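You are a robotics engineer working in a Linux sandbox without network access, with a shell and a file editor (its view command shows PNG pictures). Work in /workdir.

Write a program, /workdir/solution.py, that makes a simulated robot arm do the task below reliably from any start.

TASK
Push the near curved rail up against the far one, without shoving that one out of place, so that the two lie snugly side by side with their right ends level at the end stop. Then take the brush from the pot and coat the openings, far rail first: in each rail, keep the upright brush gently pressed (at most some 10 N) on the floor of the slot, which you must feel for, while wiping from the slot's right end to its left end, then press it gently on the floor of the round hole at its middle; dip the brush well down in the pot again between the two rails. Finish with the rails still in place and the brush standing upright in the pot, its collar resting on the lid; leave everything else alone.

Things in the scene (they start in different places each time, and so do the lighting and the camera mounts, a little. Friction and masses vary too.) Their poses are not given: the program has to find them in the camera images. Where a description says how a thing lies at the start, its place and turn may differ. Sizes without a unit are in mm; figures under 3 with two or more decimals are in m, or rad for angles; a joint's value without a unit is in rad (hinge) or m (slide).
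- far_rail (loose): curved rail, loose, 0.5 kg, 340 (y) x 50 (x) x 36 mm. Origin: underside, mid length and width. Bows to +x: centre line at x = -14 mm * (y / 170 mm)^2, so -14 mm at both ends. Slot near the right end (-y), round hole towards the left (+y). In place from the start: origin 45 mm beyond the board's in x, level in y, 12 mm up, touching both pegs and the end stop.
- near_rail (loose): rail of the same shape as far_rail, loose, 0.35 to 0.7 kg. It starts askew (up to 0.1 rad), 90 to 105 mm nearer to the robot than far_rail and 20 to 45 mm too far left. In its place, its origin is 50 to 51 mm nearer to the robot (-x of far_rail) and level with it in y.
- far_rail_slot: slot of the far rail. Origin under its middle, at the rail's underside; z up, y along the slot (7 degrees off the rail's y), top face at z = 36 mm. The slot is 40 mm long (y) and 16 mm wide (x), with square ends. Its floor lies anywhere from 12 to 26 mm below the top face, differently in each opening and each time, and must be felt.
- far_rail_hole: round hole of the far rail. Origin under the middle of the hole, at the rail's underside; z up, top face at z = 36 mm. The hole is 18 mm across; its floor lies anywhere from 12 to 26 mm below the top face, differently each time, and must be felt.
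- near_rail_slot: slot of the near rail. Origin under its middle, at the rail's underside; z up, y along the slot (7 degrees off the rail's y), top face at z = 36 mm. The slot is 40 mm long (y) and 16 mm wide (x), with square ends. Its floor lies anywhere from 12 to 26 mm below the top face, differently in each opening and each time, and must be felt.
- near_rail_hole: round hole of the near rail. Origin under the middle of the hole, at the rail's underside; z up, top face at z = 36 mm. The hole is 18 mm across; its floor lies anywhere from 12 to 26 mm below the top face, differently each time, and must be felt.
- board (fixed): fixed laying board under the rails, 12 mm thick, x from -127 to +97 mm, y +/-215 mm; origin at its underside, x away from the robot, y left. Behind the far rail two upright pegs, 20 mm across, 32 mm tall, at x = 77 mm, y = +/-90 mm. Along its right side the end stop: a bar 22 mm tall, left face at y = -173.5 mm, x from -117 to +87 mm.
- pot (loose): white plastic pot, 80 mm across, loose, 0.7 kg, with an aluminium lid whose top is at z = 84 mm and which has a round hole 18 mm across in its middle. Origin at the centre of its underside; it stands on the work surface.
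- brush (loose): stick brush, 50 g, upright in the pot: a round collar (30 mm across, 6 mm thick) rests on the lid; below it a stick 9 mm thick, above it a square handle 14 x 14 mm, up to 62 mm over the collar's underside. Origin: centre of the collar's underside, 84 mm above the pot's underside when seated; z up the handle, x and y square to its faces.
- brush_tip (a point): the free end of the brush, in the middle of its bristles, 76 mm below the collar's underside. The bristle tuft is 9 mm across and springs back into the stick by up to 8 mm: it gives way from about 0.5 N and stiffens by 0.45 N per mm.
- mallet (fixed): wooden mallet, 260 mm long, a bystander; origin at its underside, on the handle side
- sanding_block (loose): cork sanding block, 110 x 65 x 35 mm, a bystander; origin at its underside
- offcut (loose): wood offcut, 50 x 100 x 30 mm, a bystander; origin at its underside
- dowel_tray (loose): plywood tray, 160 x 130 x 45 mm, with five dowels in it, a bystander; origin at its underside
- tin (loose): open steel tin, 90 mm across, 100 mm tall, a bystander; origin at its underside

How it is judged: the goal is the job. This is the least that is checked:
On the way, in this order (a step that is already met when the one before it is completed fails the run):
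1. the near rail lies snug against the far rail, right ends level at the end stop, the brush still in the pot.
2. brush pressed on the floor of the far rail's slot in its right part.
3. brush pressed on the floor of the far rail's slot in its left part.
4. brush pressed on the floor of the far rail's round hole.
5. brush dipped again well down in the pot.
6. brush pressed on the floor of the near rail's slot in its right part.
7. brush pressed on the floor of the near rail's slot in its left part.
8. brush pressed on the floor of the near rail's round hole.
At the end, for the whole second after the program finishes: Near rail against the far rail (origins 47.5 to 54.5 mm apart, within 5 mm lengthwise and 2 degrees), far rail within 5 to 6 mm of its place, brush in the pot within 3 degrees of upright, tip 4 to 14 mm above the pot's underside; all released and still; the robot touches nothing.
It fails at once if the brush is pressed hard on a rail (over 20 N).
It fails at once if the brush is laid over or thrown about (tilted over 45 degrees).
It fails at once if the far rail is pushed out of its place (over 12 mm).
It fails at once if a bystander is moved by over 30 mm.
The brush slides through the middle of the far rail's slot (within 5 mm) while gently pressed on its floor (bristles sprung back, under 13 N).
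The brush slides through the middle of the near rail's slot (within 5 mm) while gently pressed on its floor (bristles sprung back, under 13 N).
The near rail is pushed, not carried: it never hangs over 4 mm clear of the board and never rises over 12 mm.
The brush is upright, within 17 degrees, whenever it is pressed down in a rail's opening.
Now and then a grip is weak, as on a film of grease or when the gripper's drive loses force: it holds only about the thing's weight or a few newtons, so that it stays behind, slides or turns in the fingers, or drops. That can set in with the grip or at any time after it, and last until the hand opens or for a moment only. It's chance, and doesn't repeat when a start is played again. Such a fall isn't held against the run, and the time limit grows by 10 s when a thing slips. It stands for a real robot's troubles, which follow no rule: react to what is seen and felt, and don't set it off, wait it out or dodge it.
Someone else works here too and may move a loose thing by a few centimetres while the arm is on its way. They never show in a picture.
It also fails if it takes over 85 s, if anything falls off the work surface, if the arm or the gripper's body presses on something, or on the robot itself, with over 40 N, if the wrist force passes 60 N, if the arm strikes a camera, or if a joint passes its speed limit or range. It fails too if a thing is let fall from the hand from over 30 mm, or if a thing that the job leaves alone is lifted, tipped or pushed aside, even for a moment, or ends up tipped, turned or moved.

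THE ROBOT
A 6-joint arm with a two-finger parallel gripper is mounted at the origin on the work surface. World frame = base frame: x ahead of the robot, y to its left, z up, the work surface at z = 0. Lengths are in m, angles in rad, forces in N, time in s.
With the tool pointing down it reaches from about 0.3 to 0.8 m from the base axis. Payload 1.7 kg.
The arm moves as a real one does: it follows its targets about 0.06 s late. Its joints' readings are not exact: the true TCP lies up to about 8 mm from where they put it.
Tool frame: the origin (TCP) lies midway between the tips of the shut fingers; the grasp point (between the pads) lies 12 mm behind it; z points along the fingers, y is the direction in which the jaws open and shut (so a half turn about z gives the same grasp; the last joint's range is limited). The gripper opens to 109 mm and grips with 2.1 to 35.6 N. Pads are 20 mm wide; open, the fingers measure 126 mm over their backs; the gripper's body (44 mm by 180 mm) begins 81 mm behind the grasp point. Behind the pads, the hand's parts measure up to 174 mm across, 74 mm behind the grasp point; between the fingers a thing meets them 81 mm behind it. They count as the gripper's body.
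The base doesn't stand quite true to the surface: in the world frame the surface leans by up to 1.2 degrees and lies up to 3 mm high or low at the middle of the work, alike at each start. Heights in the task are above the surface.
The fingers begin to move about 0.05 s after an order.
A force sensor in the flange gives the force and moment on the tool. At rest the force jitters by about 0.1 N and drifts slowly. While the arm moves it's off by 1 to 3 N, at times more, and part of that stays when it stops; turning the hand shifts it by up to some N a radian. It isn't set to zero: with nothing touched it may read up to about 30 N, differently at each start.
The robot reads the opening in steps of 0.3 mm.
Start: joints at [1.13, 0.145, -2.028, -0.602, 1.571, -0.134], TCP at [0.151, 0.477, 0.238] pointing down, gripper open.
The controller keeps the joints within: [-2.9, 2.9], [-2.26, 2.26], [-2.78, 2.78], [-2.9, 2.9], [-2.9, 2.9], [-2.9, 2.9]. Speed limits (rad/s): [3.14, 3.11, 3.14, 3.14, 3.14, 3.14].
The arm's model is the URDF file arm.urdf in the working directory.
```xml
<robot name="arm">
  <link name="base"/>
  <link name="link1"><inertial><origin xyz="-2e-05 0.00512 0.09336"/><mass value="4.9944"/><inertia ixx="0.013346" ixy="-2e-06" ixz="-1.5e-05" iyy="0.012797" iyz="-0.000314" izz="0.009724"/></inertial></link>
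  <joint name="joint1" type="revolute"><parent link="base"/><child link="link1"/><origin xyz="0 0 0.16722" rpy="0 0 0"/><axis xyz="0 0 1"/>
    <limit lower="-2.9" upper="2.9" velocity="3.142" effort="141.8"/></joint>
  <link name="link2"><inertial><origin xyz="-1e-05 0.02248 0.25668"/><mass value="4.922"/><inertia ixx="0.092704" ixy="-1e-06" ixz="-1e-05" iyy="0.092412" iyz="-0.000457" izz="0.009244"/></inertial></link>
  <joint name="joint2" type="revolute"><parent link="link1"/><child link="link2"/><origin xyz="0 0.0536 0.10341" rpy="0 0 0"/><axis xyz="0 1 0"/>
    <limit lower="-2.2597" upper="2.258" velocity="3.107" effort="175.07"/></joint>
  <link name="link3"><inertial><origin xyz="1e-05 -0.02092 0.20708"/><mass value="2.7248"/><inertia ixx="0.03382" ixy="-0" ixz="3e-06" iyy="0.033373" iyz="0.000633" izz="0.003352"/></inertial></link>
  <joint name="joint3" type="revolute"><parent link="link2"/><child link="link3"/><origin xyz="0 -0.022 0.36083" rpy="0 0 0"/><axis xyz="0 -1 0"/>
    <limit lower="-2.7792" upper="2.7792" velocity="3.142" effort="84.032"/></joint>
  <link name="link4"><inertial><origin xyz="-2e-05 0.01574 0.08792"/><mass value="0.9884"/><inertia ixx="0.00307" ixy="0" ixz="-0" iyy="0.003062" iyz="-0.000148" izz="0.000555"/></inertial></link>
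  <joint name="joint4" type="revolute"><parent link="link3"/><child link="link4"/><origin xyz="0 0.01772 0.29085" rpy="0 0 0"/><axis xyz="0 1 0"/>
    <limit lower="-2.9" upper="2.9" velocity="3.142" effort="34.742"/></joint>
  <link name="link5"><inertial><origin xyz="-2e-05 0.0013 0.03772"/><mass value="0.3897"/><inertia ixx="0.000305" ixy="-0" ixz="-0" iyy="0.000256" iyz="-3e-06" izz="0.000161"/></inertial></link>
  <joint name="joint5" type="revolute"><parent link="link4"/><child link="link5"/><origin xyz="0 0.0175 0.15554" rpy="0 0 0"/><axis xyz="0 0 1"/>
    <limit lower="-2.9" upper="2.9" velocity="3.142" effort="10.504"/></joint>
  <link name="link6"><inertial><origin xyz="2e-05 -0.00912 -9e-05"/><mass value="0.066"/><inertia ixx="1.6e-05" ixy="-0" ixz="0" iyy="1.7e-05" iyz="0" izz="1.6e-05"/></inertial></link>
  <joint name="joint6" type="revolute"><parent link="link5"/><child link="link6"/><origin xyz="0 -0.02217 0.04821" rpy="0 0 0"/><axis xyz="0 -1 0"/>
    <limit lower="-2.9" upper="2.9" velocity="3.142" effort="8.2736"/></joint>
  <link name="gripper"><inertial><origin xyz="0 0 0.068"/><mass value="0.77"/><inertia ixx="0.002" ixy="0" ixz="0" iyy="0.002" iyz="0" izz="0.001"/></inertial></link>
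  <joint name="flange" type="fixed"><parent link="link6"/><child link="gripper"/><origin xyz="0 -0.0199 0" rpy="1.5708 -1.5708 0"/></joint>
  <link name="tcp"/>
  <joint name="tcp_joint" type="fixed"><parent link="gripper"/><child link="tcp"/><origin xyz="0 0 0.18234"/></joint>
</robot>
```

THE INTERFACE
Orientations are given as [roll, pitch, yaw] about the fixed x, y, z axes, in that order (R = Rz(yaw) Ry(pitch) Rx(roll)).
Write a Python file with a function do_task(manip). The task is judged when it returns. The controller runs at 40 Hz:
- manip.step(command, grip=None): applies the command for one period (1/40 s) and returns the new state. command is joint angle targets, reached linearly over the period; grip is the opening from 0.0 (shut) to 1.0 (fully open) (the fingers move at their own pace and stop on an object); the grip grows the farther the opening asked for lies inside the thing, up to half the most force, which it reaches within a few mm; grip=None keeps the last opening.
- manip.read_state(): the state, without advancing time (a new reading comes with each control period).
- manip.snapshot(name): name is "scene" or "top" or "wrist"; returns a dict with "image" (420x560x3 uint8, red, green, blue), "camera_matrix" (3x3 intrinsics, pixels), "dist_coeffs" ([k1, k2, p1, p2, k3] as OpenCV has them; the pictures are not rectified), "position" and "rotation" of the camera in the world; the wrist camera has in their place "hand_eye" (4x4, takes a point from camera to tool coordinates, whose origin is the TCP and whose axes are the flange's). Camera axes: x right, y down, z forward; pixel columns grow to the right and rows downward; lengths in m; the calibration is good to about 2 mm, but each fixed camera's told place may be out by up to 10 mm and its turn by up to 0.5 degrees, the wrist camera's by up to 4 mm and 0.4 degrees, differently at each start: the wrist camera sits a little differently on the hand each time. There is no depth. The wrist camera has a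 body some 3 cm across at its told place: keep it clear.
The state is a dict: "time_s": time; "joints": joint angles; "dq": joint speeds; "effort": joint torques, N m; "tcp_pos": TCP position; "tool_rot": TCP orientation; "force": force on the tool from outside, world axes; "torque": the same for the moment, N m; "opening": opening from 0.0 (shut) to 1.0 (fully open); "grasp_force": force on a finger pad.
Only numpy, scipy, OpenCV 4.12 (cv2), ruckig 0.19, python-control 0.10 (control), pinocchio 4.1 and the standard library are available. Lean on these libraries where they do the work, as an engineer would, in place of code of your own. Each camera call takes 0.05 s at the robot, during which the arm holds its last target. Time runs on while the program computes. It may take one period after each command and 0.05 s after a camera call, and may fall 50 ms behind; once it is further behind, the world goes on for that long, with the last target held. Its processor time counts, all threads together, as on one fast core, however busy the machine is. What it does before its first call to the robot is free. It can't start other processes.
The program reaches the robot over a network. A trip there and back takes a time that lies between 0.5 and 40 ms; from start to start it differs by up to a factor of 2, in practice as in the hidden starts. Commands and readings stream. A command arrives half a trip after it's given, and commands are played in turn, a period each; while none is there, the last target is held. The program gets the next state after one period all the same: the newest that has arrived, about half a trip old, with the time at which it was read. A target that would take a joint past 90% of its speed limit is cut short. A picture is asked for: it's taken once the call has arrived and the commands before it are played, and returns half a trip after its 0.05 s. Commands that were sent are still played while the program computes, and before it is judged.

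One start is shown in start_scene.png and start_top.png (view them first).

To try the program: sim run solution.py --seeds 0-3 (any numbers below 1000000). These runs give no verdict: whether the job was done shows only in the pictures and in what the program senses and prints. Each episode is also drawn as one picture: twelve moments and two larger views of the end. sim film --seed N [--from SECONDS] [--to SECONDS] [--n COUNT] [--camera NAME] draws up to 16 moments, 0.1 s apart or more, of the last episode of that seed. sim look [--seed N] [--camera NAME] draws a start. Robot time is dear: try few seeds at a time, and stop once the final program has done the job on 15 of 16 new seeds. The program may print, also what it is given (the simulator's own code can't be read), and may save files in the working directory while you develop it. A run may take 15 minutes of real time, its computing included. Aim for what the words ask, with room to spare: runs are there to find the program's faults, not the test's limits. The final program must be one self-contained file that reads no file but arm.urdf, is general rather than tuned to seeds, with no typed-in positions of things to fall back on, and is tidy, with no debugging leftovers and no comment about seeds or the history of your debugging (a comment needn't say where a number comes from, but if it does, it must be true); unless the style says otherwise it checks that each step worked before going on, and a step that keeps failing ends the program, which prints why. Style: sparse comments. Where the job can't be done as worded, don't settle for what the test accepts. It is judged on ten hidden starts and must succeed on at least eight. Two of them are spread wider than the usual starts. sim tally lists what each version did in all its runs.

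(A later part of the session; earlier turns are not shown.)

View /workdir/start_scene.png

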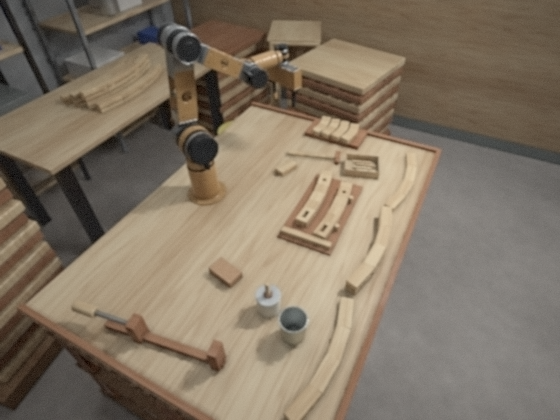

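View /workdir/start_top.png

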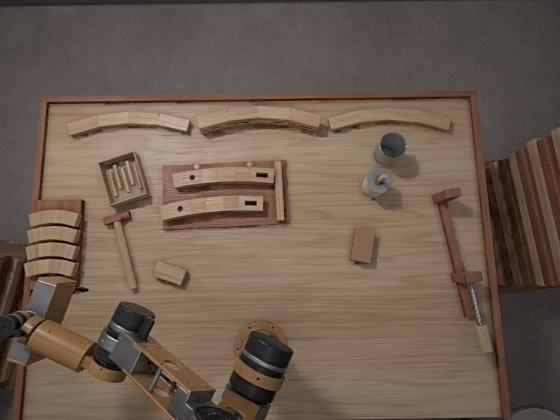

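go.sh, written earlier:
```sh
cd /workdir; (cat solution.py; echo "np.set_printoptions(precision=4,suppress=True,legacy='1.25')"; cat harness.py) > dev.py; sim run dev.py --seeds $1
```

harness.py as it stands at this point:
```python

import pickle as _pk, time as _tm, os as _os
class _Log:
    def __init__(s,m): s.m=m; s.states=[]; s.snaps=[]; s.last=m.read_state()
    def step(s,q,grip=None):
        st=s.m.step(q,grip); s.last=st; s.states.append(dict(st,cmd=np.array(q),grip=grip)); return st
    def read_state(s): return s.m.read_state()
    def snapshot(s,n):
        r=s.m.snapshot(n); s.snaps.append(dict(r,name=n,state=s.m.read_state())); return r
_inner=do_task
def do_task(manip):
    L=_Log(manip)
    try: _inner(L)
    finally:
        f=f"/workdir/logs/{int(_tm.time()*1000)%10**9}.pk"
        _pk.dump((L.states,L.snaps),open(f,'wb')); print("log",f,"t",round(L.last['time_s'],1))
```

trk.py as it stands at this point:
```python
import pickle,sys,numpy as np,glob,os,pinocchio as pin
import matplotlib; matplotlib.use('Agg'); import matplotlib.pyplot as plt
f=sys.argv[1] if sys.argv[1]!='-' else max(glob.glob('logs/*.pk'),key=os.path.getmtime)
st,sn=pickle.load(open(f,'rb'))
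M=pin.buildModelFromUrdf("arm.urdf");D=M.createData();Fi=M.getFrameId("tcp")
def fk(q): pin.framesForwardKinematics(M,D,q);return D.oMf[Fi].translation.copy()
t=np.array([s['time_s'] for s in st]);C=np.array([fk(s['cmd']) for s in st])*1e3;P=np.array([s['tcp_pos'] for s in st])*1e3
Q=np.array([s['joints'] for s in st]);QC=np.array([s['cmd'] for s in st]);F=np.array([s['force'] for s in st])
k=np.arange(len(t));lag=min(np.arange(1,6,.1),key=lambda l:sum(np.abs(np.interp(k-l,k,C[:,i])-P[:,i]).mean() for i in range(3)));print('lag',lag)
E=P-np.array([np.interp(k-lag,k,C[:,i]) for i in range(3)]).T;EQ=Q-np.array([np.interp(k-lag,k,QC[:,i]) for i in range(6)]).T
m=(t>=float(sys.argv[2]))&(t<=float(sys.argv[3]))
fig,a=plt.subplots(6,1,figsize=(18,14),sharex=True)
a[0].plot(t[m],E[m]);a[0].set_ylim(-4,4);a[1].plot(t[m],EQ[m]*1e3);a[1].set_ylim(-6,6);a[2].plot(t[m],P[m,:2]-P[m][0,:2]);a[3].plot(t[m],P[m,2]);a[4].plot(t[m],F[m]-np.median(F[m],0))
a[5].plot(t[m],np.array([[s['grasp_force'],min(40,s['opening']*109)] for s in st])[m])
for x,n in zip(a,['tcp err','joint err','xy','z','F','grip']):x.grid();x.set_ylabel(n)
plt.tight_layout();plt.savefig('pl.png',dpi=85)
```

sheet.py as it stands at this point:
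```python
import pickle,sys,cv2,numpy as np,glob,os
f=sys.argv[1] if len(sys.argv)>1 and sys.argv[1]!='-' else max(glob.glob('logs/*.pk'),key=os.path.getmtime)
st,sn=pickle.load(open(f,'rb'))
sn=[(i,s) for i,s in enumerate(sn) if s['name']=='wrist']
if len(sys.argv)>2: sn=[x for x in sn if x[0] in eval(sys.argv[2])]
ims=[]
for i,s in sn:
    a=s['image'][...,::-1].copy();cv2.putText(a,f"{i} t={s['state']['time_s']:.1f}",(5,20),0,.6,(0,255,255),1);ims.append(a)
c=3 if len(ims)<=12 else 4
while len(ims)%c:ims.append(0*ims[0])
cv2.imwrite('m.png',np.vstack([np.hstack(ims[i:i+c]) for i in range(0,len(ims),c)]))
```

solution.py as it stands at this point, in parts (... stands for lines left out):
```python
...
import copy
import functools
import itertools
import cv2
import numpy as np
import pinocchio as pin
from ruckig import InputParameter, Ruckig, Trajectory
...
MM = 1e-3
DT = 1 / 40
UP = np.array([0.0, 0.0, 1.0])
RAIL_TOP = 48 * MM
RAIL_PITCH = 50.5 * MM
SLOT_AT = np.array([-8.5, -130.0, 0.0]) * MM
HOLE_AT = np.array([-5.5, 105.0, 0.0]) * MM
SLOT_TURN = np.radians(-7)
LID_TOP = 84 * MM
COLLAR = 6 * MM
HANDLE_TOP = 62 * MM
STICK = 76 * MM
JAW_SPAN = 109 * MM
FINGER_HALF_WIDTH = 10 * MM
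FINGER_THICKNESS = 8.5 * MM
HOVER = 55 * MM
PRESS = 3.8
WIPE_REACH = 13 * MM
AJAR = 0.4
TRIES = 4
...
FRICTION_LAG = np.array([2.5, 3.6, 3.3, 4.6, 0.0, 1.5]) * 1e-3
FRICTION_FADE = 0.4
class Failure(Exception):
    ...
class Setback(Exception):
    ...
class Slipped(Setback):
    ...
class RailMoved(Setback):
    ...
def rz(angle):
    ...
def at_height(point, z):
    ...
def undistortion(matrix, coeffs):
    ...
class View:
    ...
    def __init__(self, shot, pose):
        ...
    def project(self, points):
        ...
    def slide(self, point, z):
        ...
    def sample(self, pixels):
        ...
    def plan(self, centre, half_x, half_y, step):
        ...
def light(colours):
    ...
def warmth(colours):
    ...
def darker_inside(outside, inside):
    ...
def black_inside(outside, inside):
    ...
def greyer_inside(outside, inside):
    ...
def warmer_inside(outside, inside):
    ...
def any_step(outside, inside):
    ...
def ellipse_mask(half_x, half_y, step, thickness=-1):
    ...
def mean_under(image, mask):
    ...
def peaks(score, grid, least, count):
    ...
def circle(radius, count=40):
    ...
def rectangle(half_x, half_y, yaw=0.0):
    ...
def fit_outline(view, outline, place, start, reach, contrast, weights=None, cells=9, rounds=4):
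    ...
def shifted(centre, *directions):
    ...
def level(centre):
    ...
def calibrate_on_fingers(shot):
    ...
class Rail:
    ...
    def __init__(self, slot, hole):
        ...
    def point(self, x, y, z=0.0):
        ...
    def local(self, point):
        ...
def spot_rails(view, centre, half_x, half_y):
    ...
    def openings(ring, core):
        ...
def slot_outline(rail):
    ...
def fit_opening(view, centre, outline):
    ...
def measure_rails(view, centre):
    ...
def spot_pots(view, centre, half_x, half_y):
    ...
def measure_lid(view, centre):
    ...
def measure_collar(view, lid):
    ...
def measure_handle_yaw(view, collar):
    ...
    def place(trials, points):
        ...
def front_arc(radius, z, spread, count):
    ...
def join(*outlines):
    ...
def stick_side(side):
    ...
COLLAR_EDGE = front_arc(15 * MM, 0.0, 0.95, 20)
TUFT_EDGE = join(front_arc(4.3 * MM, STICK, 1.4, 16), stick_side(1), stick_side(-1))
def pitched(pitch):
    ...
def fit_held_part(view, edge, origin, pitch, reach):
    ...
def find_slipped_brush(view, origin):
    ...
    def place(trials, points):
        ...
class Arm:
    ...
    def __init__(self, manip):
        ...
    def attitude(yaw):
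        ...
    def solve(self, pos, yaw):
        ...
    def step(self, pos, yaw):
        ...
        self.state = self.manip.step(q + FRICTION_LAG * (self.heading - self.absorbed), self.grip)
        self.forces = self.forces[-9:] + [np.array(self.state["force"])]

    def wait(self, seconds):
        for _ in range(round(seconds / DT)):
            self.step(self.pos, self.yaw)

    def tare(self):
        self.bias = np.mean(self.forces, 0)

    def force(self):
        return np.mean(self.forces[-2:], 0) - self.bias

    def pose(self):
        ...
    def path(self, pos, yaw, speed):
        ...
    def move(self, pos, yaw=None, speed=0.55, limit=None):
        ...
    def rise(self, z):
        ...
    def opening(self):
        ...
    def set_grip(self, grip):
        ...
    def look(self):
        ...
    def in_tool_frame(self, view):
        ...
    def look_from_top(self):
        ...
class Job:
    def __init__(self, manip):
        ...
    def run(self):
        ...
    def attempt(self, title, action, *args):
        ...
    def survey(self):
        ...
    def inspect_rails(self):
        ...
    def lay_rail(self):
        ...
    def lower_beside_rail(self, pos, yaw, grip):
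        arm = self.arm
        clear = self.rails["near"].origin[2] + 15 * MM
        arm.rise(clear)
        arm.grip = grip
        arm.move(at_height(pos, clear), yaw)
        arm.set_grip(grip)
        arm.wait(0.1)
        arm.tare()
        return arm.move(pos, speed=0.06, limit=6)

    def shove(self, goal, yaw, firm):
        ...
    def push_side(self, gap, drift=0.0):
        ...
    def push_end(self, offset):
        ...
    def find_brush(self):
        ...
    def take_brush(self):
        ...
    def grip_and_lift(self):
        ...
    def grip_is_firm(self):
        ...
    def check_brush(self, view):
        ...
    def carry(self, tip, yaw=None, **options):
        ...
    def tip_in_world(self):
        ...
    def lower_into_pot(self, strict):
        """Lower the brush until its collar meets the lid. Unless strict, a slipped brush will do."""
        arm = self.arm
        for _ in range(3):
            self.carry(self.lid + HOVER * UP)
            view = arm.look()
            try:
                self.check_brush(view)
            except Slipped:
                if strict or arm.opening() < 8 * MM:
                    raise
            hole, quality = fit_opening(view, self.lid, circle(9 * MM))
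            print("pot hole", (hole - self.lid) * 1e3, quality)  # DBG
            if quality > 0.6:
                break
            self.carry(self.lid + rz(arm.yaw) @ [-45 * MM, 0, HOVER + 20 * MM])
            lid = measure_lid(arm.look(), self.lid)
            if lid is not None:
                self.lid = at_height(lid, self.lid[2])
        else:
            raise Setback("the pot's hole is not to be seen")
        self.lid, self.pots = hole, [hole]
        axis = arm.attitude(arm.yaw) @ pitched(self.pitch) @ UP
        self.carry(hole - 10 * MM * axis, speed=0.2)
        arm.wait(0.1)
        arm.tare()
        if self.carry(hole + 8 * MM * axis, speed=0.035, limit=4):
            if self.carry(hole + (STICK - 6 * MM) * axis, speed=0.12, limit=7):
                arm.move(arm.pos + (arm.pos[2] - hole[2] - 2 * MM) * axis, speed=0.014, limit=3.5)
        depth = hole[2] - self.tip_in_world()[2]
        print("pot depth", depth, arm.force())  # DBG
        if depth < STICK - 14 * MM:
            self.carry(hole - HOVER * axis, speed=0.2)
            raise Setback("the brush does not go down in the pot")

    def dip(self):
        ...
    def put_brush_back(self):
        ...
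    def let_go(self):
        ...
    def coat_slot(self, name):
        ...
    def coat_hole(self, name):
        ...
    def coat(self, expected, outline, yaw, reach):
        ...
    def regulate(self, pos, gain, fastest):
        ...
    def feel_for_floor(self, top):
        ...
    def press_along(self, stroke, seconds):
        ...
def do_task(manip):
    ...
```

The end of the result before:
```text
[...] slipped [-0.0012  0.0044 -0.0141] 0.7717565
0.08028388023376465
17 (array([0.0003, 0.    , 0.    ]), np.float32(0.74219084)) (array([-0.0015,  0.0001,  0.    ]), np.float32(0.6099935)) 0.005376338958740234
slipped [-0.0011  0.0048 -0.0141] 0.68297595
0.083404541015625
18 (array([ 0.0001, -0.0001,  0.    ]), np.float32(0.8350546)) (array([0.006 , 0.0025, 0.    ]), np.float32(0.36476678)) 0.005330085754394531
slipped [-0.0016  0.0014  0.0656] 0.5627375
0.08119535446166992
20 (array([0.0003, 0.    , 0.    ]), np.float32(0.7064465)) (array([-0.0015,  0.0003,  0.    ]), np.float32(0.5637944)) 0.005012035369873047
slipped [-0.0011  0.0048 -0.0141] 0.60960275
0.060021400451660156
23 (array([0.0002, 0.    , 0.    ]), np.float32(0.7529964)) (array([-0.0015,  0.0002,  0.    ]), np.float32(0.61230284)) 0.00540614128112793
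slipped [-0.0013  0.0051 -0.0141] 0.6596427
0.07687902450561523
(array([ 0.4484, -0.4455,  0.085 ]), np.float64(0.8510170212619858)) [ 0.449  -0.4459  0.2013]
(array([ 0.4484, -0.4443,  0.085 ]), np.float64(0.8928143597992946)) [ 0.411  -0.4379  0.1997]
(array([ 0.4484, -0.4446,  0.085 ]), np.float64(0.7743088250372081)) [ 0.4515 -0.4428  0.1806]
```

```bash
cd /workdir; python - <<'E'
s=open('solution.py').read()
s=s.replace('''    def tare(self):''','''    def settle(self):
        """Wait until the tool is over its target, and take the force there as zero."""
        self.wait(0.1)
        for _ in range(round(0.4 / DT)):
            if np.linalg.norm((self.state["tcp_pos"] - self.pos)[:2]) < 1 * MM:
                break
            self.wait(DT)
        self.tare()

    def tare(self):''')
s=s.replace("        arm.wait(0.1)\n        arm.tare()\n","        arm.settle()\n")
open('solution.py','w').write(s)
h=open('harness.py').read()
h=h.replace("cmd=np.array(q),","cmd=np.array(q),des=_A[0].pos.copy(),")
h+='''
_A=[None];_i=Arm.__init__
def _init(s,m): _i(s,m); _A[0]=s
Arm.__init__=_init
'''
open('harness.py','w').write(h)
t=open('trk.py').read().replace("fk(s['cmd'])","s['des']");open('trk.py','w').write(t)
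E
sh go.sh 1-3
```

```text
seed 1: stopped at 95.01 s: out of time (95.01 s, 0.38 s of it while the program computed)
  peaks (forces smoothed over 0.04 s; joint_speed as a share of its limit): {'wrist_N': 23.33, 'joint_speed': 0.48}
  printed:
    he [1.0859 2.1249 0.2951] 0.89626867
    rails 0.04650031704953739 [0.72, 0.78, 0.75, 0.92] [0.9990332899362621, 1.0009667100637378]
    2.325 far [ 0.6046 -0.0203  0.0465] 0.0716 near [-96.795   21.0065   0.0583]
    rails 0.045950033059461104 [0.72, 0.78, 0.74, 0.88] [0.999163532914677, 1.000836467085323]
    7.3667 far [ 0.6042 -0.0204  0.046 ] 0.0715 near [-57.0479   8.0328   0.0095]
    shove False 0.0037603782257659446 [-0.1629 11.3892  2.8009]
    shove False 0.0005409943323149776 [-18.0329   4.7021  16.2392]
    rails 0.04621139272577235 [0.73, 0.81, 0.73, 0.89] [0.9991262301711906, 1.0008737698288097]
    17.0333 far [ 0.6041 -0.0204  0.0462] 0.0702 near [-50.4715  -0.6277   0.0026]
    lid [ 0.392 -0.38   0.084] [ 0.393  -0.3816  0.0833] 0.4581147
    collar [ 0.2188 -0.2188] 0.62293136
    collar [ 0.2188 -0.6562] 0.53703994
    lid touch 3.2666122138536036e-05
    grip 0.013845945945945943 4.4442068785429 [-0.0011  0.      0.0099] 0.47502428
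    22.2 s, taking the brush: the grip is poor.
    lid [ 0.393  -0.3836  0.0833] [ 0.3931 -0.3817  0.0838] 0.44950354
    collar [ 0.2188 -0.4375] 0.55945045
    collar [ 0.875  -0.2187] 0.5446454
    lid touch -0.0004702625870814242
    grip 0.014175611325611324 17.794455406983616 [-0.0018 -0.0004  0.0099] 0.4691573
    held [-0.25    0.0521] 0.76 [-1.     -0.0521] 0.71
    held [-0.25    0.3125] 0.68 [-0.875  -0.1042] 0.71
    30.5417 opening [-0.125  0.125  0.   ] 0.8335568022420345
    floor 0.024066712443544705 [-0.5379  0.2568  3.3029]
    press [2.6076 3.141  3.535  4.1763]
    press [3.5208 3.5379 3.5564 3.741 ]
    held [-0.25   -0.1042] 0.68 [-1.25  0.  ] 0.72
    held [-0.25  0.  ] 0.74 [-1.     -0.2083] 0.7
    37.825 opening [ 0.875 -1.625  0.   ] 0.8210130426142529
    floor 0.019409428552626104 [ 0.4765 -0.0757  3.5915]
    press [3.5518 3.6284 3.8737 4.0585]
    held [-0.25    0.1562] 0.73 [-1.     -0.0521] 0.71
    held [-0.25    0.0521] 0.76 [-1.     -0.0521] 0.72
    pot hole [-0.375  0.25   0.   ] 0.8221199804654035
    pot depth 0.0760822281512698 [-1.6205  1.5992  7.8808]
    held [-2.1875  0.8333] 0.54 [-0.875   0.1562] 0.55
    slipped [-0.0013  0.0033 -0.0047] 0.54621714
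    49.3 s, coating the near rail's slot: the brush has shifted in the fingers.
    held [-0.25    0.0521] 0.75 [-1.     -0.0521] 0.74
    pot hole [0.  0.5 0. ] 0.8150725024627734
    pot depth 0.07608244310553958 [-1.3512  1.3025  7.6504]
    collar [2.1875 0.2188] 0.5766856
    lid [ 0.3927 -0.3809  0.0833] [ 0.3924 -0.3814  0.0836] 0.453442
    collar [2.1875 0.875 ] 0.5784208
    collar [ 0.6563 -0.4375] 0.5554859
    lid touch -0.0002580637569349342
    grip 0.013845945945945943 17.794844806194305 [-0.0015 -0.0004  0.0099] 0.5362556
    held [-0.1875  0.2083] 0.74 [-0.75    0.1042] 0.75
    held [-2.25    0.4167] 0.52 [-0.75    0.2083] 0.6
    slipped [-0.0014  0.0036 -0.0047] 0.5592575
    62.2 s, coating the near rail's slot: the brush has shifted in the fingers.
    held [-0.1875  0.1562] 0.75 [-1.      0.1042] 0.73
    pot hole [0.375 1.25  0.   ] 0.8204431203243803
    pot depth 0.0760843427232567 [-1.083   1.3343  7.9197]
    collar [2.1875 0.    ] 0.5687864
    lid [ 0.3928 -0.3822  0.0833] [ 0.3926 -0.3806  0.0833] 0.45130354
    collar [1.9688 0.6563] 0.5889331
    collar [ 0.6563 -0.4375] 0.5524005
    lid touch -1.2873742202851313e-05
    grip 0.013845945945945943 17.784723043441772 [-0.0014 -0.0002  0.0099] 0.52275
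    held [1.375 0.   ] 0.74 [ 3.125  -0.1042] 0.52
    held [-1.0625  0.2083] 0.61 [3.375  0.1042] 0.64
    75.4667 opening [-0.375  1.     0.   ] 0.8128732547301011
    floor 0.03201196771699889 [ 1.2305 -0.0797  3.41  ]
    press [2.9791 3.2194 3.5478 4.624 ]
    press [3.7083 3.7316 4.2571 5.566 ]
    held [0.5625 0.0521] 0.55 [3.375  0.2083] 0.63
    held [0.5    0.1562] 0.61 [3.375  0.0521] 0.69
    83.375 opening [ 0.875 -1.625  0.   ] 0.8432422776571356
    floor 0.03485913079374267 [-0.2887 -0.775   3.9146]
    press [3.8957 3.9318 4.0152 4.1361]
    held [1.375  0.1042] 0.62 [ 6.125  -0.0521] 0.56
    slipped [-0.0011  0.0033  0.0656] 0.57048863
    88.6 s, coating the near rail's hole: the brush has shifted in the fingers.
    held [1.375  0.2083] 0.73 [6.25 0.  ] 0.76
    slipped [-0.0007  0.0021  0.0656] 0.7466462
    pot hole [0.25  0.375 0.   ] 0.8114741414851615
    pot depth 0.08207852788082584 [-0.9557  0.572   7.9804]
    log /workdir/logs/217761690.pk t 95.0
seed 2: ran (65.88 s, 0.54 s of it while the program computed)
  peaks (forces smoothed over 0.04 s; joint_speed as a share of its limit): {'wrist_N': 21.4, 'joint_speed': 0.56}
  printed:
    he [ 2.5093 -1.0002 -1.1319] 0.8665034
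    rails 0.04758294915906752 [0.77, 0.9, 0.73, 0.89] [0.9992246487638544, 1.000775351236145]
    2.4667 far [ 0.6054 -0.0798  0.0476] -0.0539 near [-100.7411   36.2737   -0.0202]
    rails 0.04696611067278461 [0.79, 0.91, 0.71, 0.9] [0.9993392485577058, 1.0006607514422938]
    7.5833 far [ 0.6049 -0.0799  0.047 ] -0.0539 near [-58.5541  24.1529   0.0044]
    shove False 0.002256263090907081 [ 0.9493 10.6249  2.2706]
    shove False -1.0757558656266518e-05 [-16.4027   6.2959  16.1645]
    rails 0.047060400312311956 [0.77, 0.9, 0.74, 0.89] [0.9996991203333202, 1.0003008796666797]
    17.425 far [ 0.6052 -0.0795  0.0471] -0.0538 near [-50.4962  -0.911   -0.001 ]
    lid [ 0.342 -0.276  0.084] [ 0.3429 -0.2737  0.0845] 0.49037427
    collar [ 0.2188 -0.2187] 0.58459175
    collar [0.4375 0.875 ] 0.6729275
    lid touch -0.001168306674600994
    grip 0.013845945945945943 17.771779596805573 [-0.0021 -0.0002  0.0098] 0.7653663
    held [0.     0.1042] 0.72 [-0.375   0.1042] 0.71
    held [-0.125   0.5208] 0.75 [-0.375   0.2604] 0.66
    25.3667 opening [0.5   1.125 0.   ] 0.8658838903156445
    floor 0.030813307854138897 [ 0.3865 -0.5608  3.7051]
    press [2.3806 2.8295 3.3713 3.9424]
    press [3.295  3.4345 3.5262 3.649 ]
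    held [-0.0625 -0.1042] 0.79 [-0.375   0.3125] 0.66
    held [-0.0625  0.2083] 0.86 [-0.5     0.3125] 0.63
    32.9833 opening [-0.25  -1.375  0.   ] 0.8535948524808208
    floor 0.02519282703246764 [-0.7169  0.1148  3.4359]
    press [3.418  3.4746 3.6338 3.7341]
    held [-0.0625  0.1042] 0.85 [-0.375   0.3125] 0.64
    held [-0.0625  0.0521] 0.81 [-0.375   0.2604] 0.64
    pot hole [-0.5   -0.125  0.   ] 0.8989910454168855
    pot depth 0.07596934223683414 [-0.8259  1.1361  8.8205]
    held [-0.125   0.3125] 0.6 [-0.25    0.3125] 0.48
    44.4583 opening [0.5   1.625 0.   ] 0.8341487031560149
    floor 0.030790614538341712 [0.1077 0.7987 3.3121]
    press [2.4847 2.8783 3.287  3.78  ]
    press [3.8612 3.9571 4.0594 4.1662]
    held [-0.0625  0.3646] 0.65 [-0.25    0.4167] 0.46
    held [-0.0625  0.1042] 0.66 [-0.375   0.3646] 0.46
    52.05 opening [-0.375 -1.     0.   ] 0.8386946457990837
    floor 0.02786498306842433 [-1.1735  0.0629  3.3217]
    press [2.8747 2.9887 3.2636 3.4953]
    held [-0.0625  0.2604] 0.67 [-0.25    0.3125] 0.46
    held [0.     0.1562] 0.81 [-0.375   0.1562] 0.65
    pot hole [ 0.125 -0.125  0.   ] 0.895863368324222
    pot depth 0.07597033657104124 [-1.6855  2.0862  8.0859]
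    collar [ 1.9688 -0.6562] 0.6900106
    rails 0.04772200077899147 [0.76, 0.91, 0.72, 0.9] [0.9989397628381883, 1.0010602371618114]
    64.375 far [ 0.6053 -0.0799  0.0477] -0.0542 near [-50.4202  -0.8623   0.0001]
    Done.
    log /workdir/logs/217693985.pk t 64.3
seed 3: stopped at 95.01 s: out of time (95.01 s, 0.45 s of it while the program computed)
  peaks (forces smoothed over 0.04 s; joint_speed as a share of its limit): {'wrist_N': 22.68, 'joint_speed': 0.5}
  printed:
    he [-0.6568 -0.5625  0.9873] 0.86842334
    rails 0.04743156481857802 [0.74, 0.88, 0.82, 0.86] [0.9991153314788055, 1.0008846685211945]
    2.4417 far [ 0.5863 -0.0953  0.0474] 0.0176 near [-94.1727  23.0493   0.0549]
    rails 0.04676296108489941 [0.74, 0.87, 0.8, 0.88] [0.9999744291811745, 1.0000255708188257]
    7.3833 far [ 0.5857 -0.0953  0.0468] 0.0176 near [-56.6436  11.0613   0.0064]
    shove False 0.004047804974845982 [-0.4982 11.2821  3.8035]
    shove False 0.00020081656827683359 [-17.8089   3.1065  15.8049]
    rails 0.0465774289198197 [0.76, 0.86, 0.8, 0.88] [0.9994666092474325, 1.0005333907525675]
    16.975 far [ 0.5859 -0.0951  0.0466] 0.017 near [-50.7471  -0.8837   0.0005]
    lid [ 0.382 -0.406  0.084] [ 0.3814 -0.4032  0.084 ] 0.5328401
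    collar [-0.2187 -0.2187] 0.5672598
    collar [ 0.4375 -0.2187] 0.58687896
    lid touch -0.0007405274100313469
    grip 0.013845945945945943 17.78494566679001 [-0.0015  0.0001  0.0099] 0.5197556
    held [ 0.     -0.2604] 0.66 [-0.625 -0.625] 0.62
    held [ 0.     -0.2604] 0.68 [-0.75   -0.4688] 0.48
    24.725 opening [0.    0.625 0.   ] 0.7899156034372671
    floor 0.028678095067385695 [-0.9467 -0.8358  3.5979]
    press [3.0814 3.159  3.5657 4.5021]
    press [3.7013 3.7295 4.001  4.1584]
    held [ 0.     -0.3125] 0.66 [-0.875  -0.4688] 0.5
    held [ 0.     -0.2604] 0.68 [-0.875  -0.5208] 0.5
    32.1083 opening [-0.125 -1.875  0.   ] 0.7856528231528191
    floor 0.02204038428470717 [-0.4509 -0.2838  3.4793]
    press [3.3895 3.3974 3.5632 3.787 ]
    held [ 0.     -0.3646] 0.68 [-0.875  -0.5208] 0.49
    held [ 0.     -0.3125] 0.67 [-0.875  -0.5208] 0.59
    pot hole [-0.875  0.625  0.   ] 0.8722279626473224
    pot depth 0.07607098943536227 [-1.4553  1.045   8.8435]
    held [-0.25   -0.1042] 0.25 [-0.625  -0.5729] 0.44
    43.1417 opening [0.125 1.    0.   ] 0.8218061022157019
    floor 0.029614073460670715 [-0.3278 -0.2931  3.5292]
    press [2.6681 2.9968 3.5174 4.069 ]
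    press [3.467  3.5132 3.5773 3.7275]
    held [-0.25  0.  ] 0.28 [-0.625  -0.5208] 0.45
    held [-0.875   1.0417] 0.22 [-0.5    -0.7812] 0.44
    slipped [ 0.0016  0.0513 -0.325 ] 0.46121445
    50.7 s, coating the near rail's hole: the brush has shifted in the fingers.
    held [-0.1875 -0.2083] 0.58 [-0.625  -0.7292] 0.48
    pot hole [ 2.875 -3.25   0.   ] 0.23821066788862405
    lid [ 0.3805 -0.4006  0.0833] [ 0.3808 -0.4021  0.0848] 0.53946084
    held [ 0.     -0.2604] 0.67 [-1.     -0.5208] 0.56
    pot hole [-0.5 -0.5  0. ] 0.866905948462757
    pot depth 0.07607354774902315 [-1.3689  1.5471  8.4646]
    collar [2.625 0.   ] 0.56051886
    lid [ 0.3823 -0.4086  0.0833] [ 0.3806 -0.4027  0.0838] 0.5268563
    collar [1.5313 0.    ] 0.57709295
    collar [ 1.0938 -0.2188] 0.5756054
    lid touch -0.0004982556195013838
    grip 0.013845945945945943 17.78284639120102 [-0.002   0.      0.0099] 0.53062063
    held [ 1.3125 -0.3125] 0.67 [-0.25   -0.2083] 0.46
    held [-0.9375  0.625 ] 0.21 [ 0.625  -0.4167] 0.47
    slipped [-0.001  0.007  0.175] 0.4006826
    66.2 s, coating the near rail's hole: the brush has shifted in the fingers.
    held [ 1.3125 -0.2083] 0.64 [ 0.625  -0.4167] 0.55
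    pot hole [0.125 0.875 0.   ] 0.8615444419653373
    pot depth 0.07246452933314207 [-0.9143  1.9367  9.4762]
    collar [ 1.0938 -0.2187] 0.5644479
    lid [ 0.3808 -0.4078  0.0833] [ 0.3808 -0.4023  0.0838] 0.52212584
    collar [0.4375 0.4375] 0.5693866
    collar [ 0.875  -0.4375] 0.57967246
    lid touch -0.000500603187140708
    grip 0.013845945945945943 17.782820463180542 [-0.0015  0.0001  0.0099] 0.55230504
    held [-0.25   -0.1563] 0.66 [-1.     -0.5208] 0.64
    held [-0.5625  0.2083] 0.23 [-0.875 -0.625] 0.38
    slipped [ 0.0016  0.049  -0.325 ] 0.41751942
    79.6 s, coating the near rail's hole: the brush has shifted in the fingers.
    held [-0.375  -0.1563] 0.59 [-0.875  -0.7292] 0.47
    pot hole [-0.5  2.   0. ] 0.26431166285401314
    lid [ 0.3808 -0.3983  0.0833] [ 0.3805 -0.401   0.0848] 0.53979284
    held [-0.25   -0.1042] 0.65 [-1.375  -0.4688] 0.55
    pot hole [-0.5 -0.5  0. ] 0.8712589959267432
    pot depth 0.07606933033844152 [-1.5984  1.2084  7.9362]
    collar [ 2.4063 -0.2188] 0.5702999
    lid [ 0.382  -0.4075  0.0833] [ 0.3804 -0.4017  0.0843] 0.52665055
    collar [ 1.5313 -0.2188] 0.5770678
    collar [1.0938 0.    ] 0.58634
    lid touch -0.0010254697455340106
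    grip 0.013845945945945943 17.78230458498001 [-0.002  -0.0001  0.01  ] 0.53718245
    held [ 0.     -0.1563] 0.65 [-0.75   -0.4167] 0.63
    log /workdir/logs/217743287.pk t 95.0
seed 1 drawn, picture: /workdir/pics/film_6_1.png
seed 2 drawn, picture: /workdir/pics/film_6_2.png
seed 3 drawn, picture: /workdir/pics/film_6_3.png
3 run
```

```bash
cd /workdir; cat > crops.py <<'E'
import pickle,sys,cv2,numpy as np
st,sn=pickle.load(open(sys.argv[1],'rb'));t0,t1=float(sys.argv[2]),float(sys.argv[3])
ims=[]
for i,s in enumerate(sn):
    if s['name']=='wrist' and t0<s['state']['time_s']<t1 and s['state']['opening']<.3:
        a=cv2.resize(s['image'][170:410,245:365,::-1],None,fx=2,fy=2,interpolation=cv2.INTER_CUBIC);a=cv2.convertScaleAbs(a,alpha=1.3);cv2.putText(a,f"{i} t={s['state']['time_s']:.1f}",(5,20),0,.6,(0,255,255),1);ims.append(a)
c=7
while len(ims)%c:ims.append(0*ims[0])
cv2.imwrite(sys.argv[4] if len(sys.argv)>4 else 'z.png',np.vstack([np.hstack(ims[i:i+c]) for i in range(0,len(ims),c)]))
E
python crops.py logs/217761690.pk 40 95; python crops.py logs/217743287.pk 39 67 z2.png; python trk.py logs/217761690.pk 62 92
```

View /workdir/z.png

View /workdir/z2.png

View /workdir/pl.png

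```text
lag 2.7000000000000015
```

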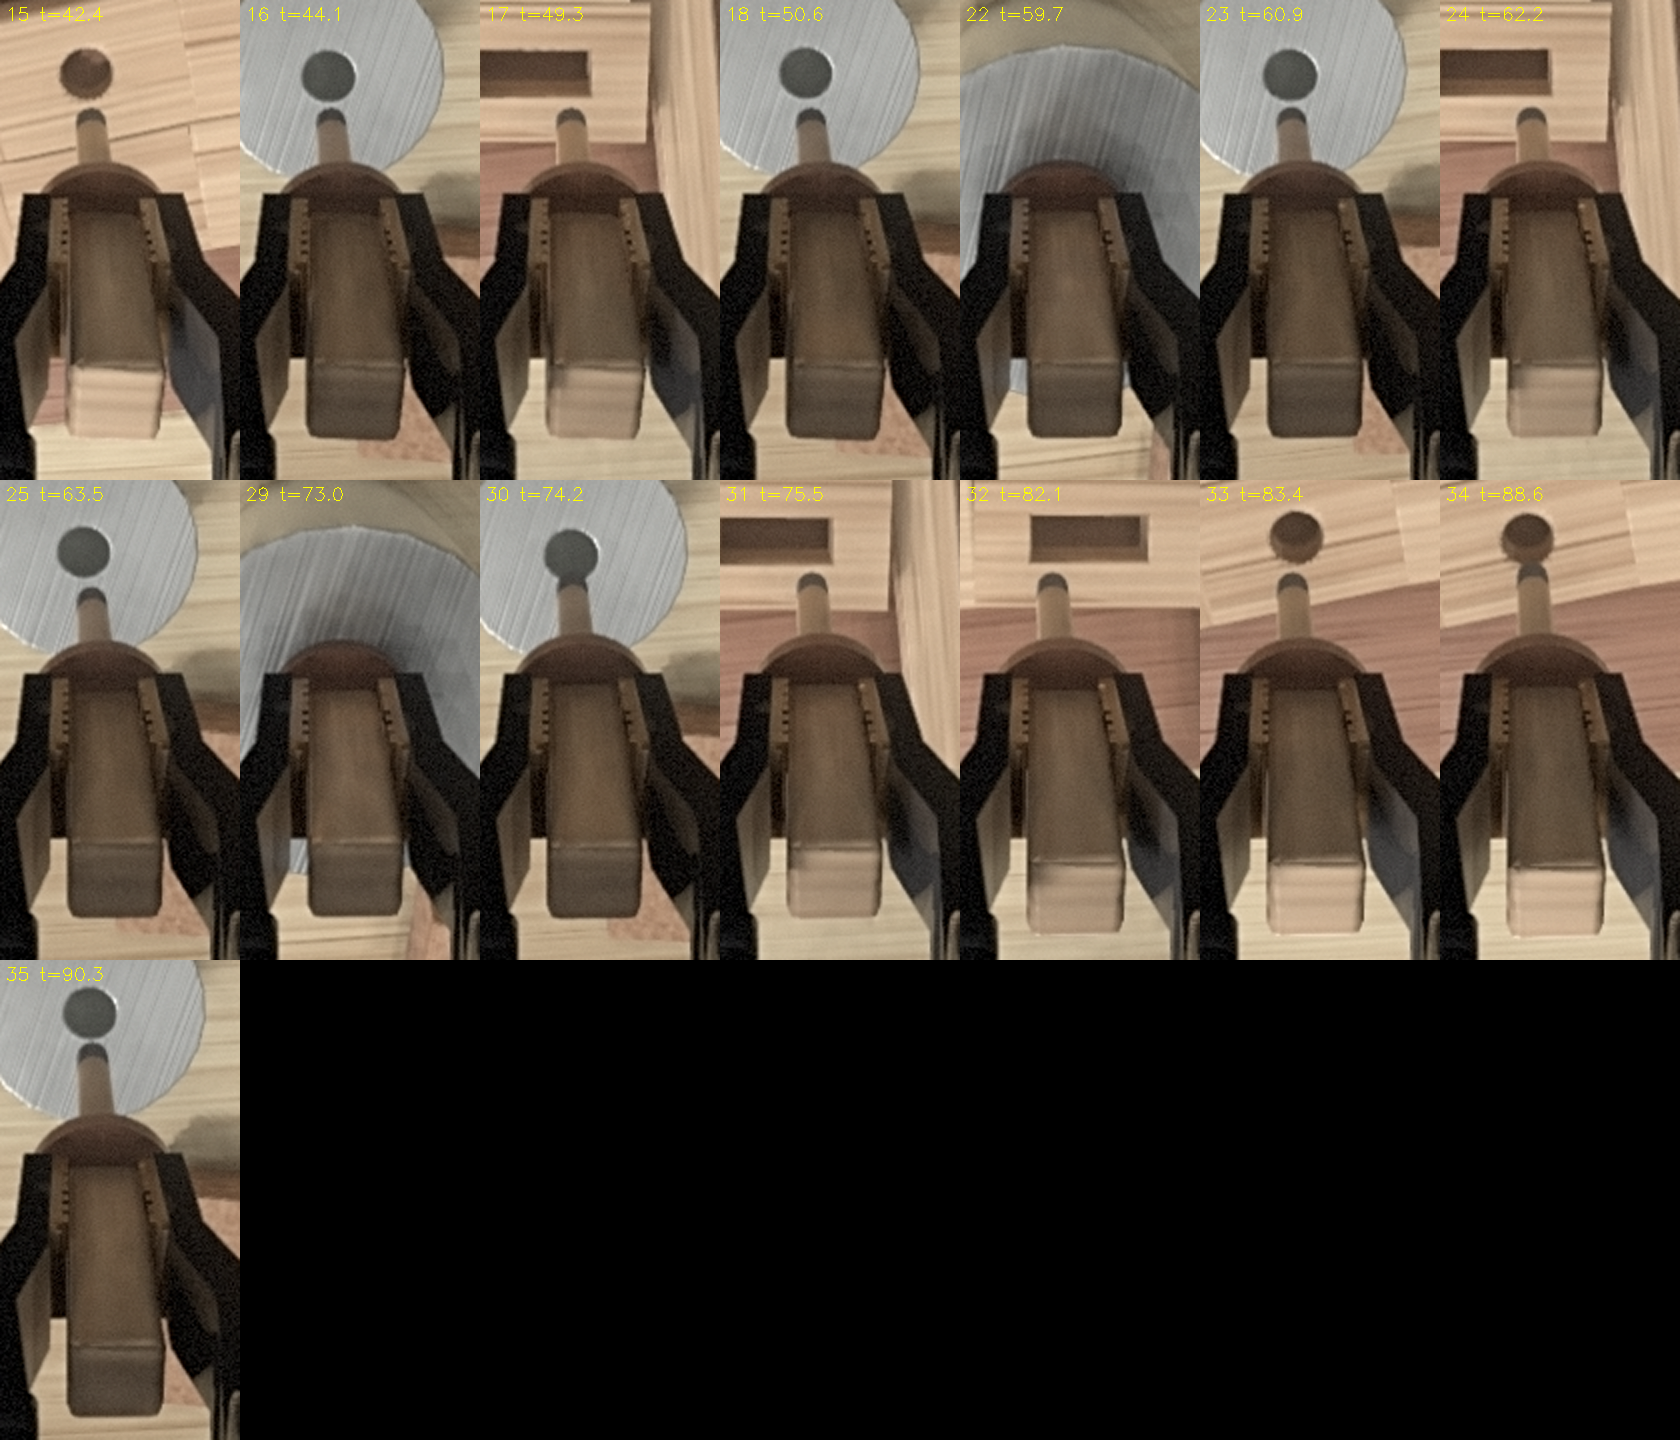

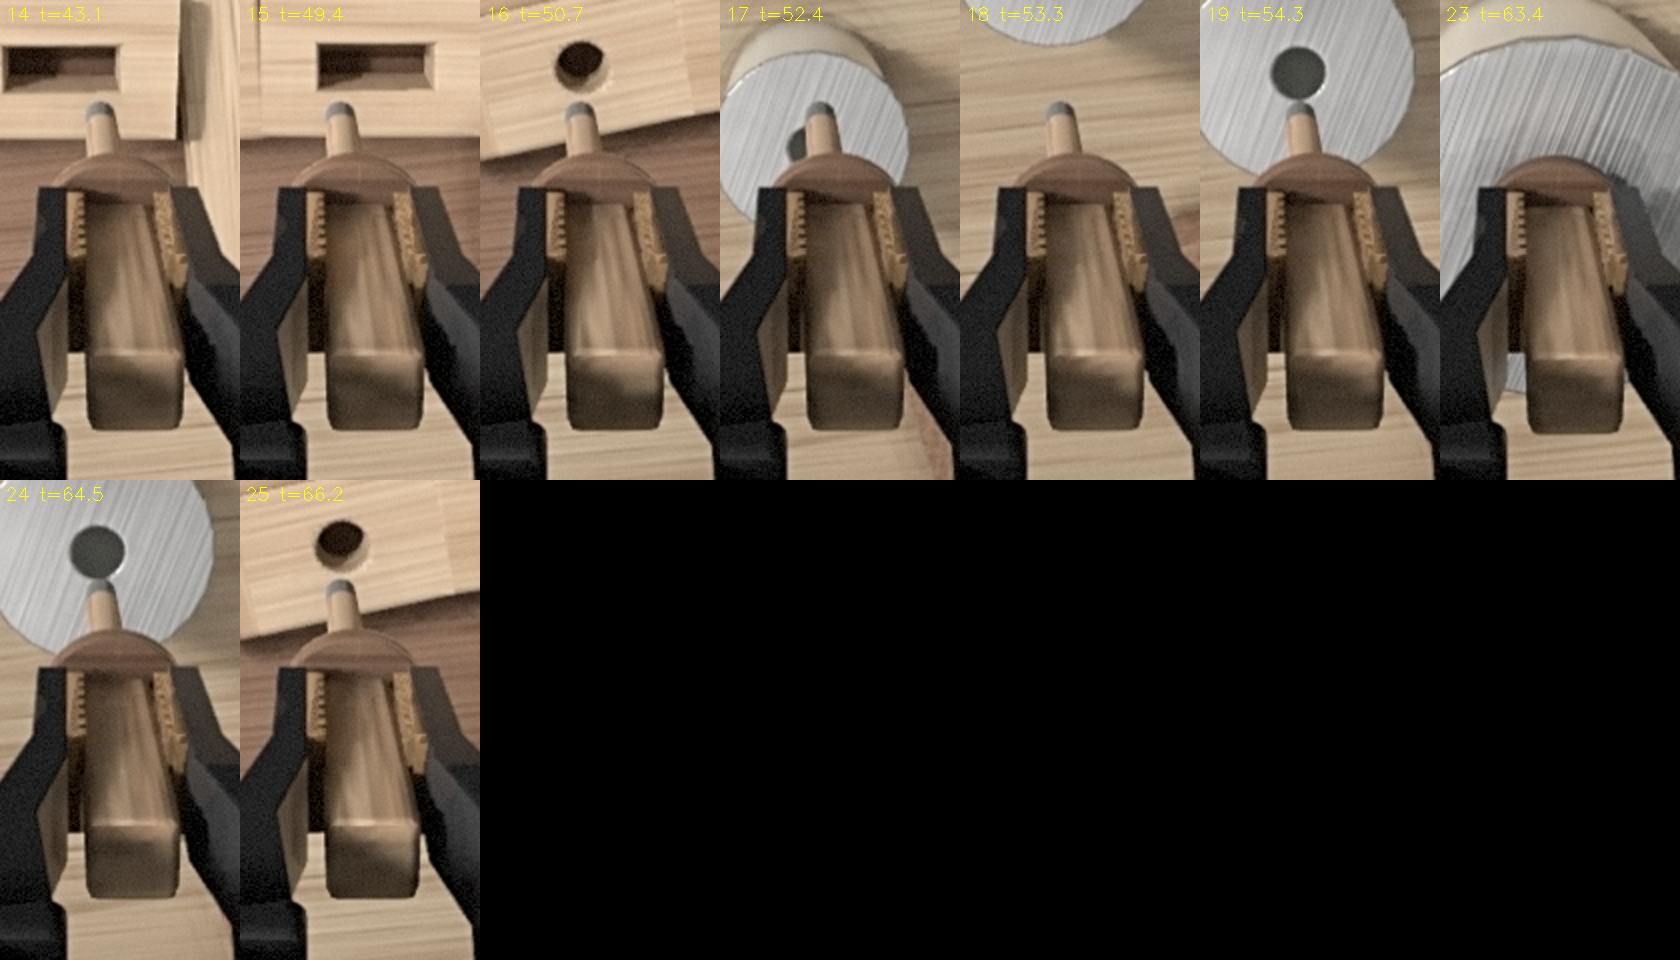

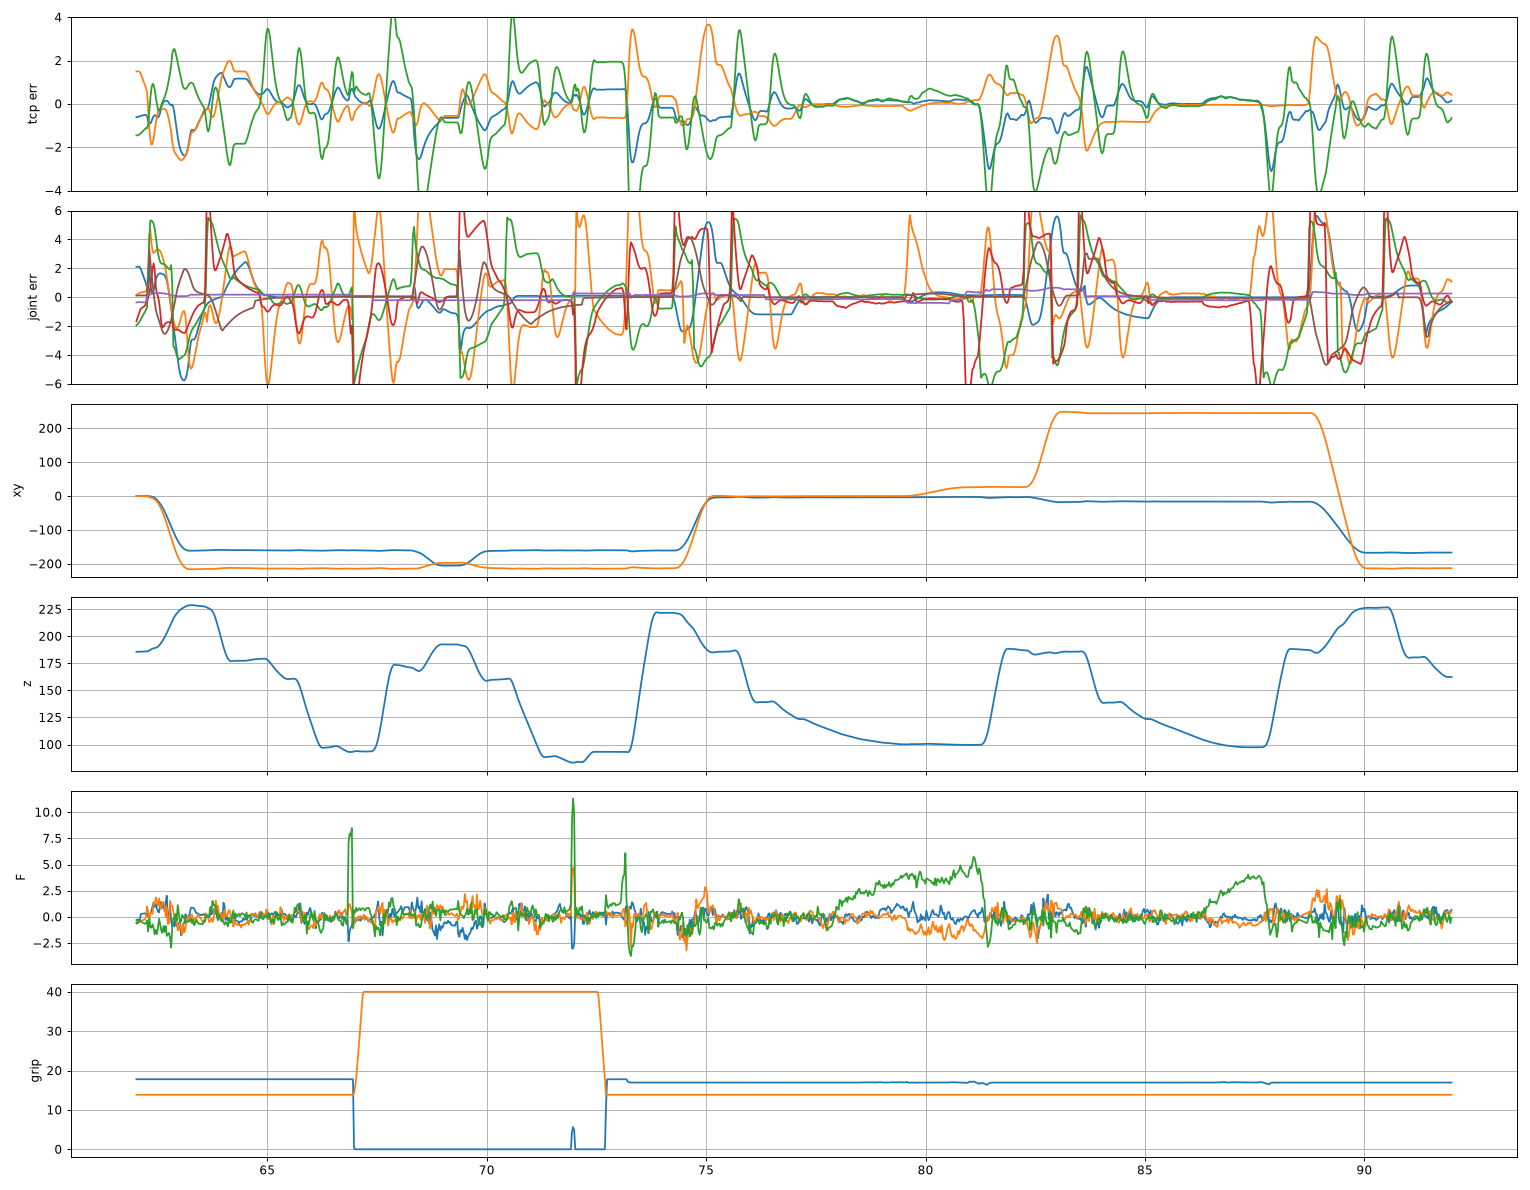

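```bash
cd /workdir; cat > idg.py <<'E'
import pickle,sys,numpy as np,pinocchio as pin
from scipy.signal import lfilter
from scipy.optimize import least_squares
np.set_printoptions(precision=3,suppress=True,linewidth=150)
M=pin.buildModelFromUrdf("arm.urdf");D=M.createData()
for f in sys.argv[1:]:
  st,sn=pickle.load(open(f,'rb'))
  g=lambda k:np.array([s[k] for s in st])
  t,Q,QC,V,T=g('time_s'),g('joints'),g('cmd'),g('dq'),g('effort')
  k=np.arange(len(t));A=np.gradient(V,axis=0)*40
  G=np.array([pin.rnea(M,D,q,0*v,0*a).copy() for q,v,a in zip(Q,V,A)]);I=np.array([pin.rnea(M,D,q,v,a).copy() for q,v,a in zip(Q,V,A)])-G
  ok=np.r_[False,np.abs(np.diff(t)-.025)<.012];ok=np.convolve(~ok,np.ones(12))[:len(t)]==0
  for j in (0,1,2,3,5):
    m=(abs(V[:,j])>.02)&ok;X=np.c_[np.sign(V[:,j]),V[:,j],A[:,j],I[:,j]];w=np.linalg.lstsq(X[m],(T-G)[m,j],rcond=None)[0]
    def res(p):
        lag,al,kp,Ti,kd,ff=p
        c=np.interp(k-lag,k,QC[:,j]);c=lfilter([1-al],[1,-al],c-c[0])+c[0];e=c-Q[:,j]
        u=(T-G)[:,j]-kd*np.gradient(e)*40-ff*I[:,j];hp=lfilter([1,-1],[1,-(1-.025/Ti)],u-u[0])
        return ((hp/kp-e)*1e3)[ok]
    r=least_squares(res,[1,.5,1000,.4,30,0],x_scale=[1,1,1000,1,50,1],loss='soft_l1');print(j,'Fc,visc,arm,I',w,'lag,al,kp,Ti,kd,ff',r.x,np.std(r.fun))
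E
python idg.py logs/217693985.pk logs/217761690.pk logs/217743287.pk
```

```text
0 Fc,visc,arm,I [5.433 3.271 3.494 1.037] lag,al,kp,Ti,kd,ff [   1.605    0.528 2421.359    0.367  196.546   -0.835] 0.5744204118792722
1 Fc,visc,arm,I [8.69  4.388 5.737 1.246] lag,al,kp,Ti,kd,ff [   1.574    0.561 2870.876    0.276  208.932    0.098] 1.3163085341505203
2 Fc,visc,arm,I [4.152 1.793 1.202 0.858] lag,al,kp,Ti,kd,ff [   1.52     0.545 1313.992    0.435   53.111    0.315] 0.9366155806169326
3 Fc,visc,arm,I [2.363 0.534 0.198 1.025] lag,al,kp,Ti,kd,ff [  1.327   0.561 557.628   0.438  13.542   0.306] 0.8929946995638338
5 Fc,visc,arm,I [0.595 0.104 0.01  1.132] lag,al,kp,Ti,kd,ff [  1.503   0.515 362.471   0.453   2.512 -59.197] 0.35411477035698397
0 Fc,visc,arm,I [5.39  3.322 3.482 1.042] lag,al,kp,Ti,kd,ff [   1.447    0.558 2375.768    0.383  202.651   -1.249] 0.5309567040487393
1 Fc,visc,arm,I [8.741 4.704 5.476 1.457] lag,al,kp,Ti,kd,ff [   1.484    0.586 2950.303    0.273  203.801   -0.127] 1.163194898359795
2 Fc,visc,arm,I [4.218 1.774 1.194 0.894] lag,al,kp,Ti,kd,ff [   1.189    0.62  1357.955    0.397   53.171   -0.125] 0.8174599739124243
3 Fc,visc,arm,I [2.36  0.53  0.198 1.026] lag,al,kp,Ti,kd,ff [  1.432   0.534 562.386   0.431  14.233  -0.072] 0.9083447567231272
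5 Fc,visc,arm,I [0.601 0.095 0.01  1.701] lag,al,kp,Ti,kd,ff [  1.465   0.524 336.951   0.426   4.759  -1.747] 0.33854897396062084
0 Fc,visc,arm,I [5.356 3.353 3.494 1.023] lag,al,kp,Ti,kd,ff [   1.605    0.516 2553.635    0.447  237.725   -1.475] 0.6220445655765862
1 Fc,visc,arm,I [8.745 4.635 5.5   1.435] lag,al,kp,Ti,kd,ff [   1.17     0.638 2992.978    0.322  184.894   -0.73 ] 1.3615420779076572
2 Fc,visc,arm,I [4.267 1.67  1.209 0.862] lag,al,kp,Ti,kd,ff [   1.314    0.597 1318.696    0.386   50.533    0.013] 0.9312698323120775
3 Fc,visc,arm,I [2.365 0.512 0.187 0.937] lag,al,kp,Ti,kd,ff [  1.418   0.536 561.673   0.469  13.63    0.075] 1.0106113744407634
5 Fc,visc,arm,I [0.601 0.097 0.01  1.355] lag,al,kp,Ti,kd,ff [  1.46    0.526 345.026   0.441   3.967 -18.901] 0.3985187716007648
numpy/lib/_function_base_impl.py:1305: RuntimeWarning: invalid value encountered in subtract
  out[tuple(slice1)] = (f[tuple(slice4)] - f[tuple(slice2)]) / (2. * ax_dx)
numpy/lib/_function_base_impl.py:1334: RuntimeWarning: invalid value encountered in scalar subtract
  out[tuple(slice1)] = (f[tuple(slice2)] - f[tuple(slice3)]) / dx_n
/workdir/idg.py:18: RuntimeWarning: overflow encountered in multiply
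  u=(T-G)[:,j]-kd*np.gradient(e)*40-ff*I[:,j];hp=lfilter([1,-1],[1,-(1-.025/Ti)],u-u[0])
/workdir/idg.py:19: RuntimeWarning: overflow encountered in multiply
  return ((hp/kp-e)*1e3)[ok]
scipy/optimize/_lsq/least_squares.py:235: RuntimeWarning: overflow encountered in square
  z = (f / f_scale) ** 2
```

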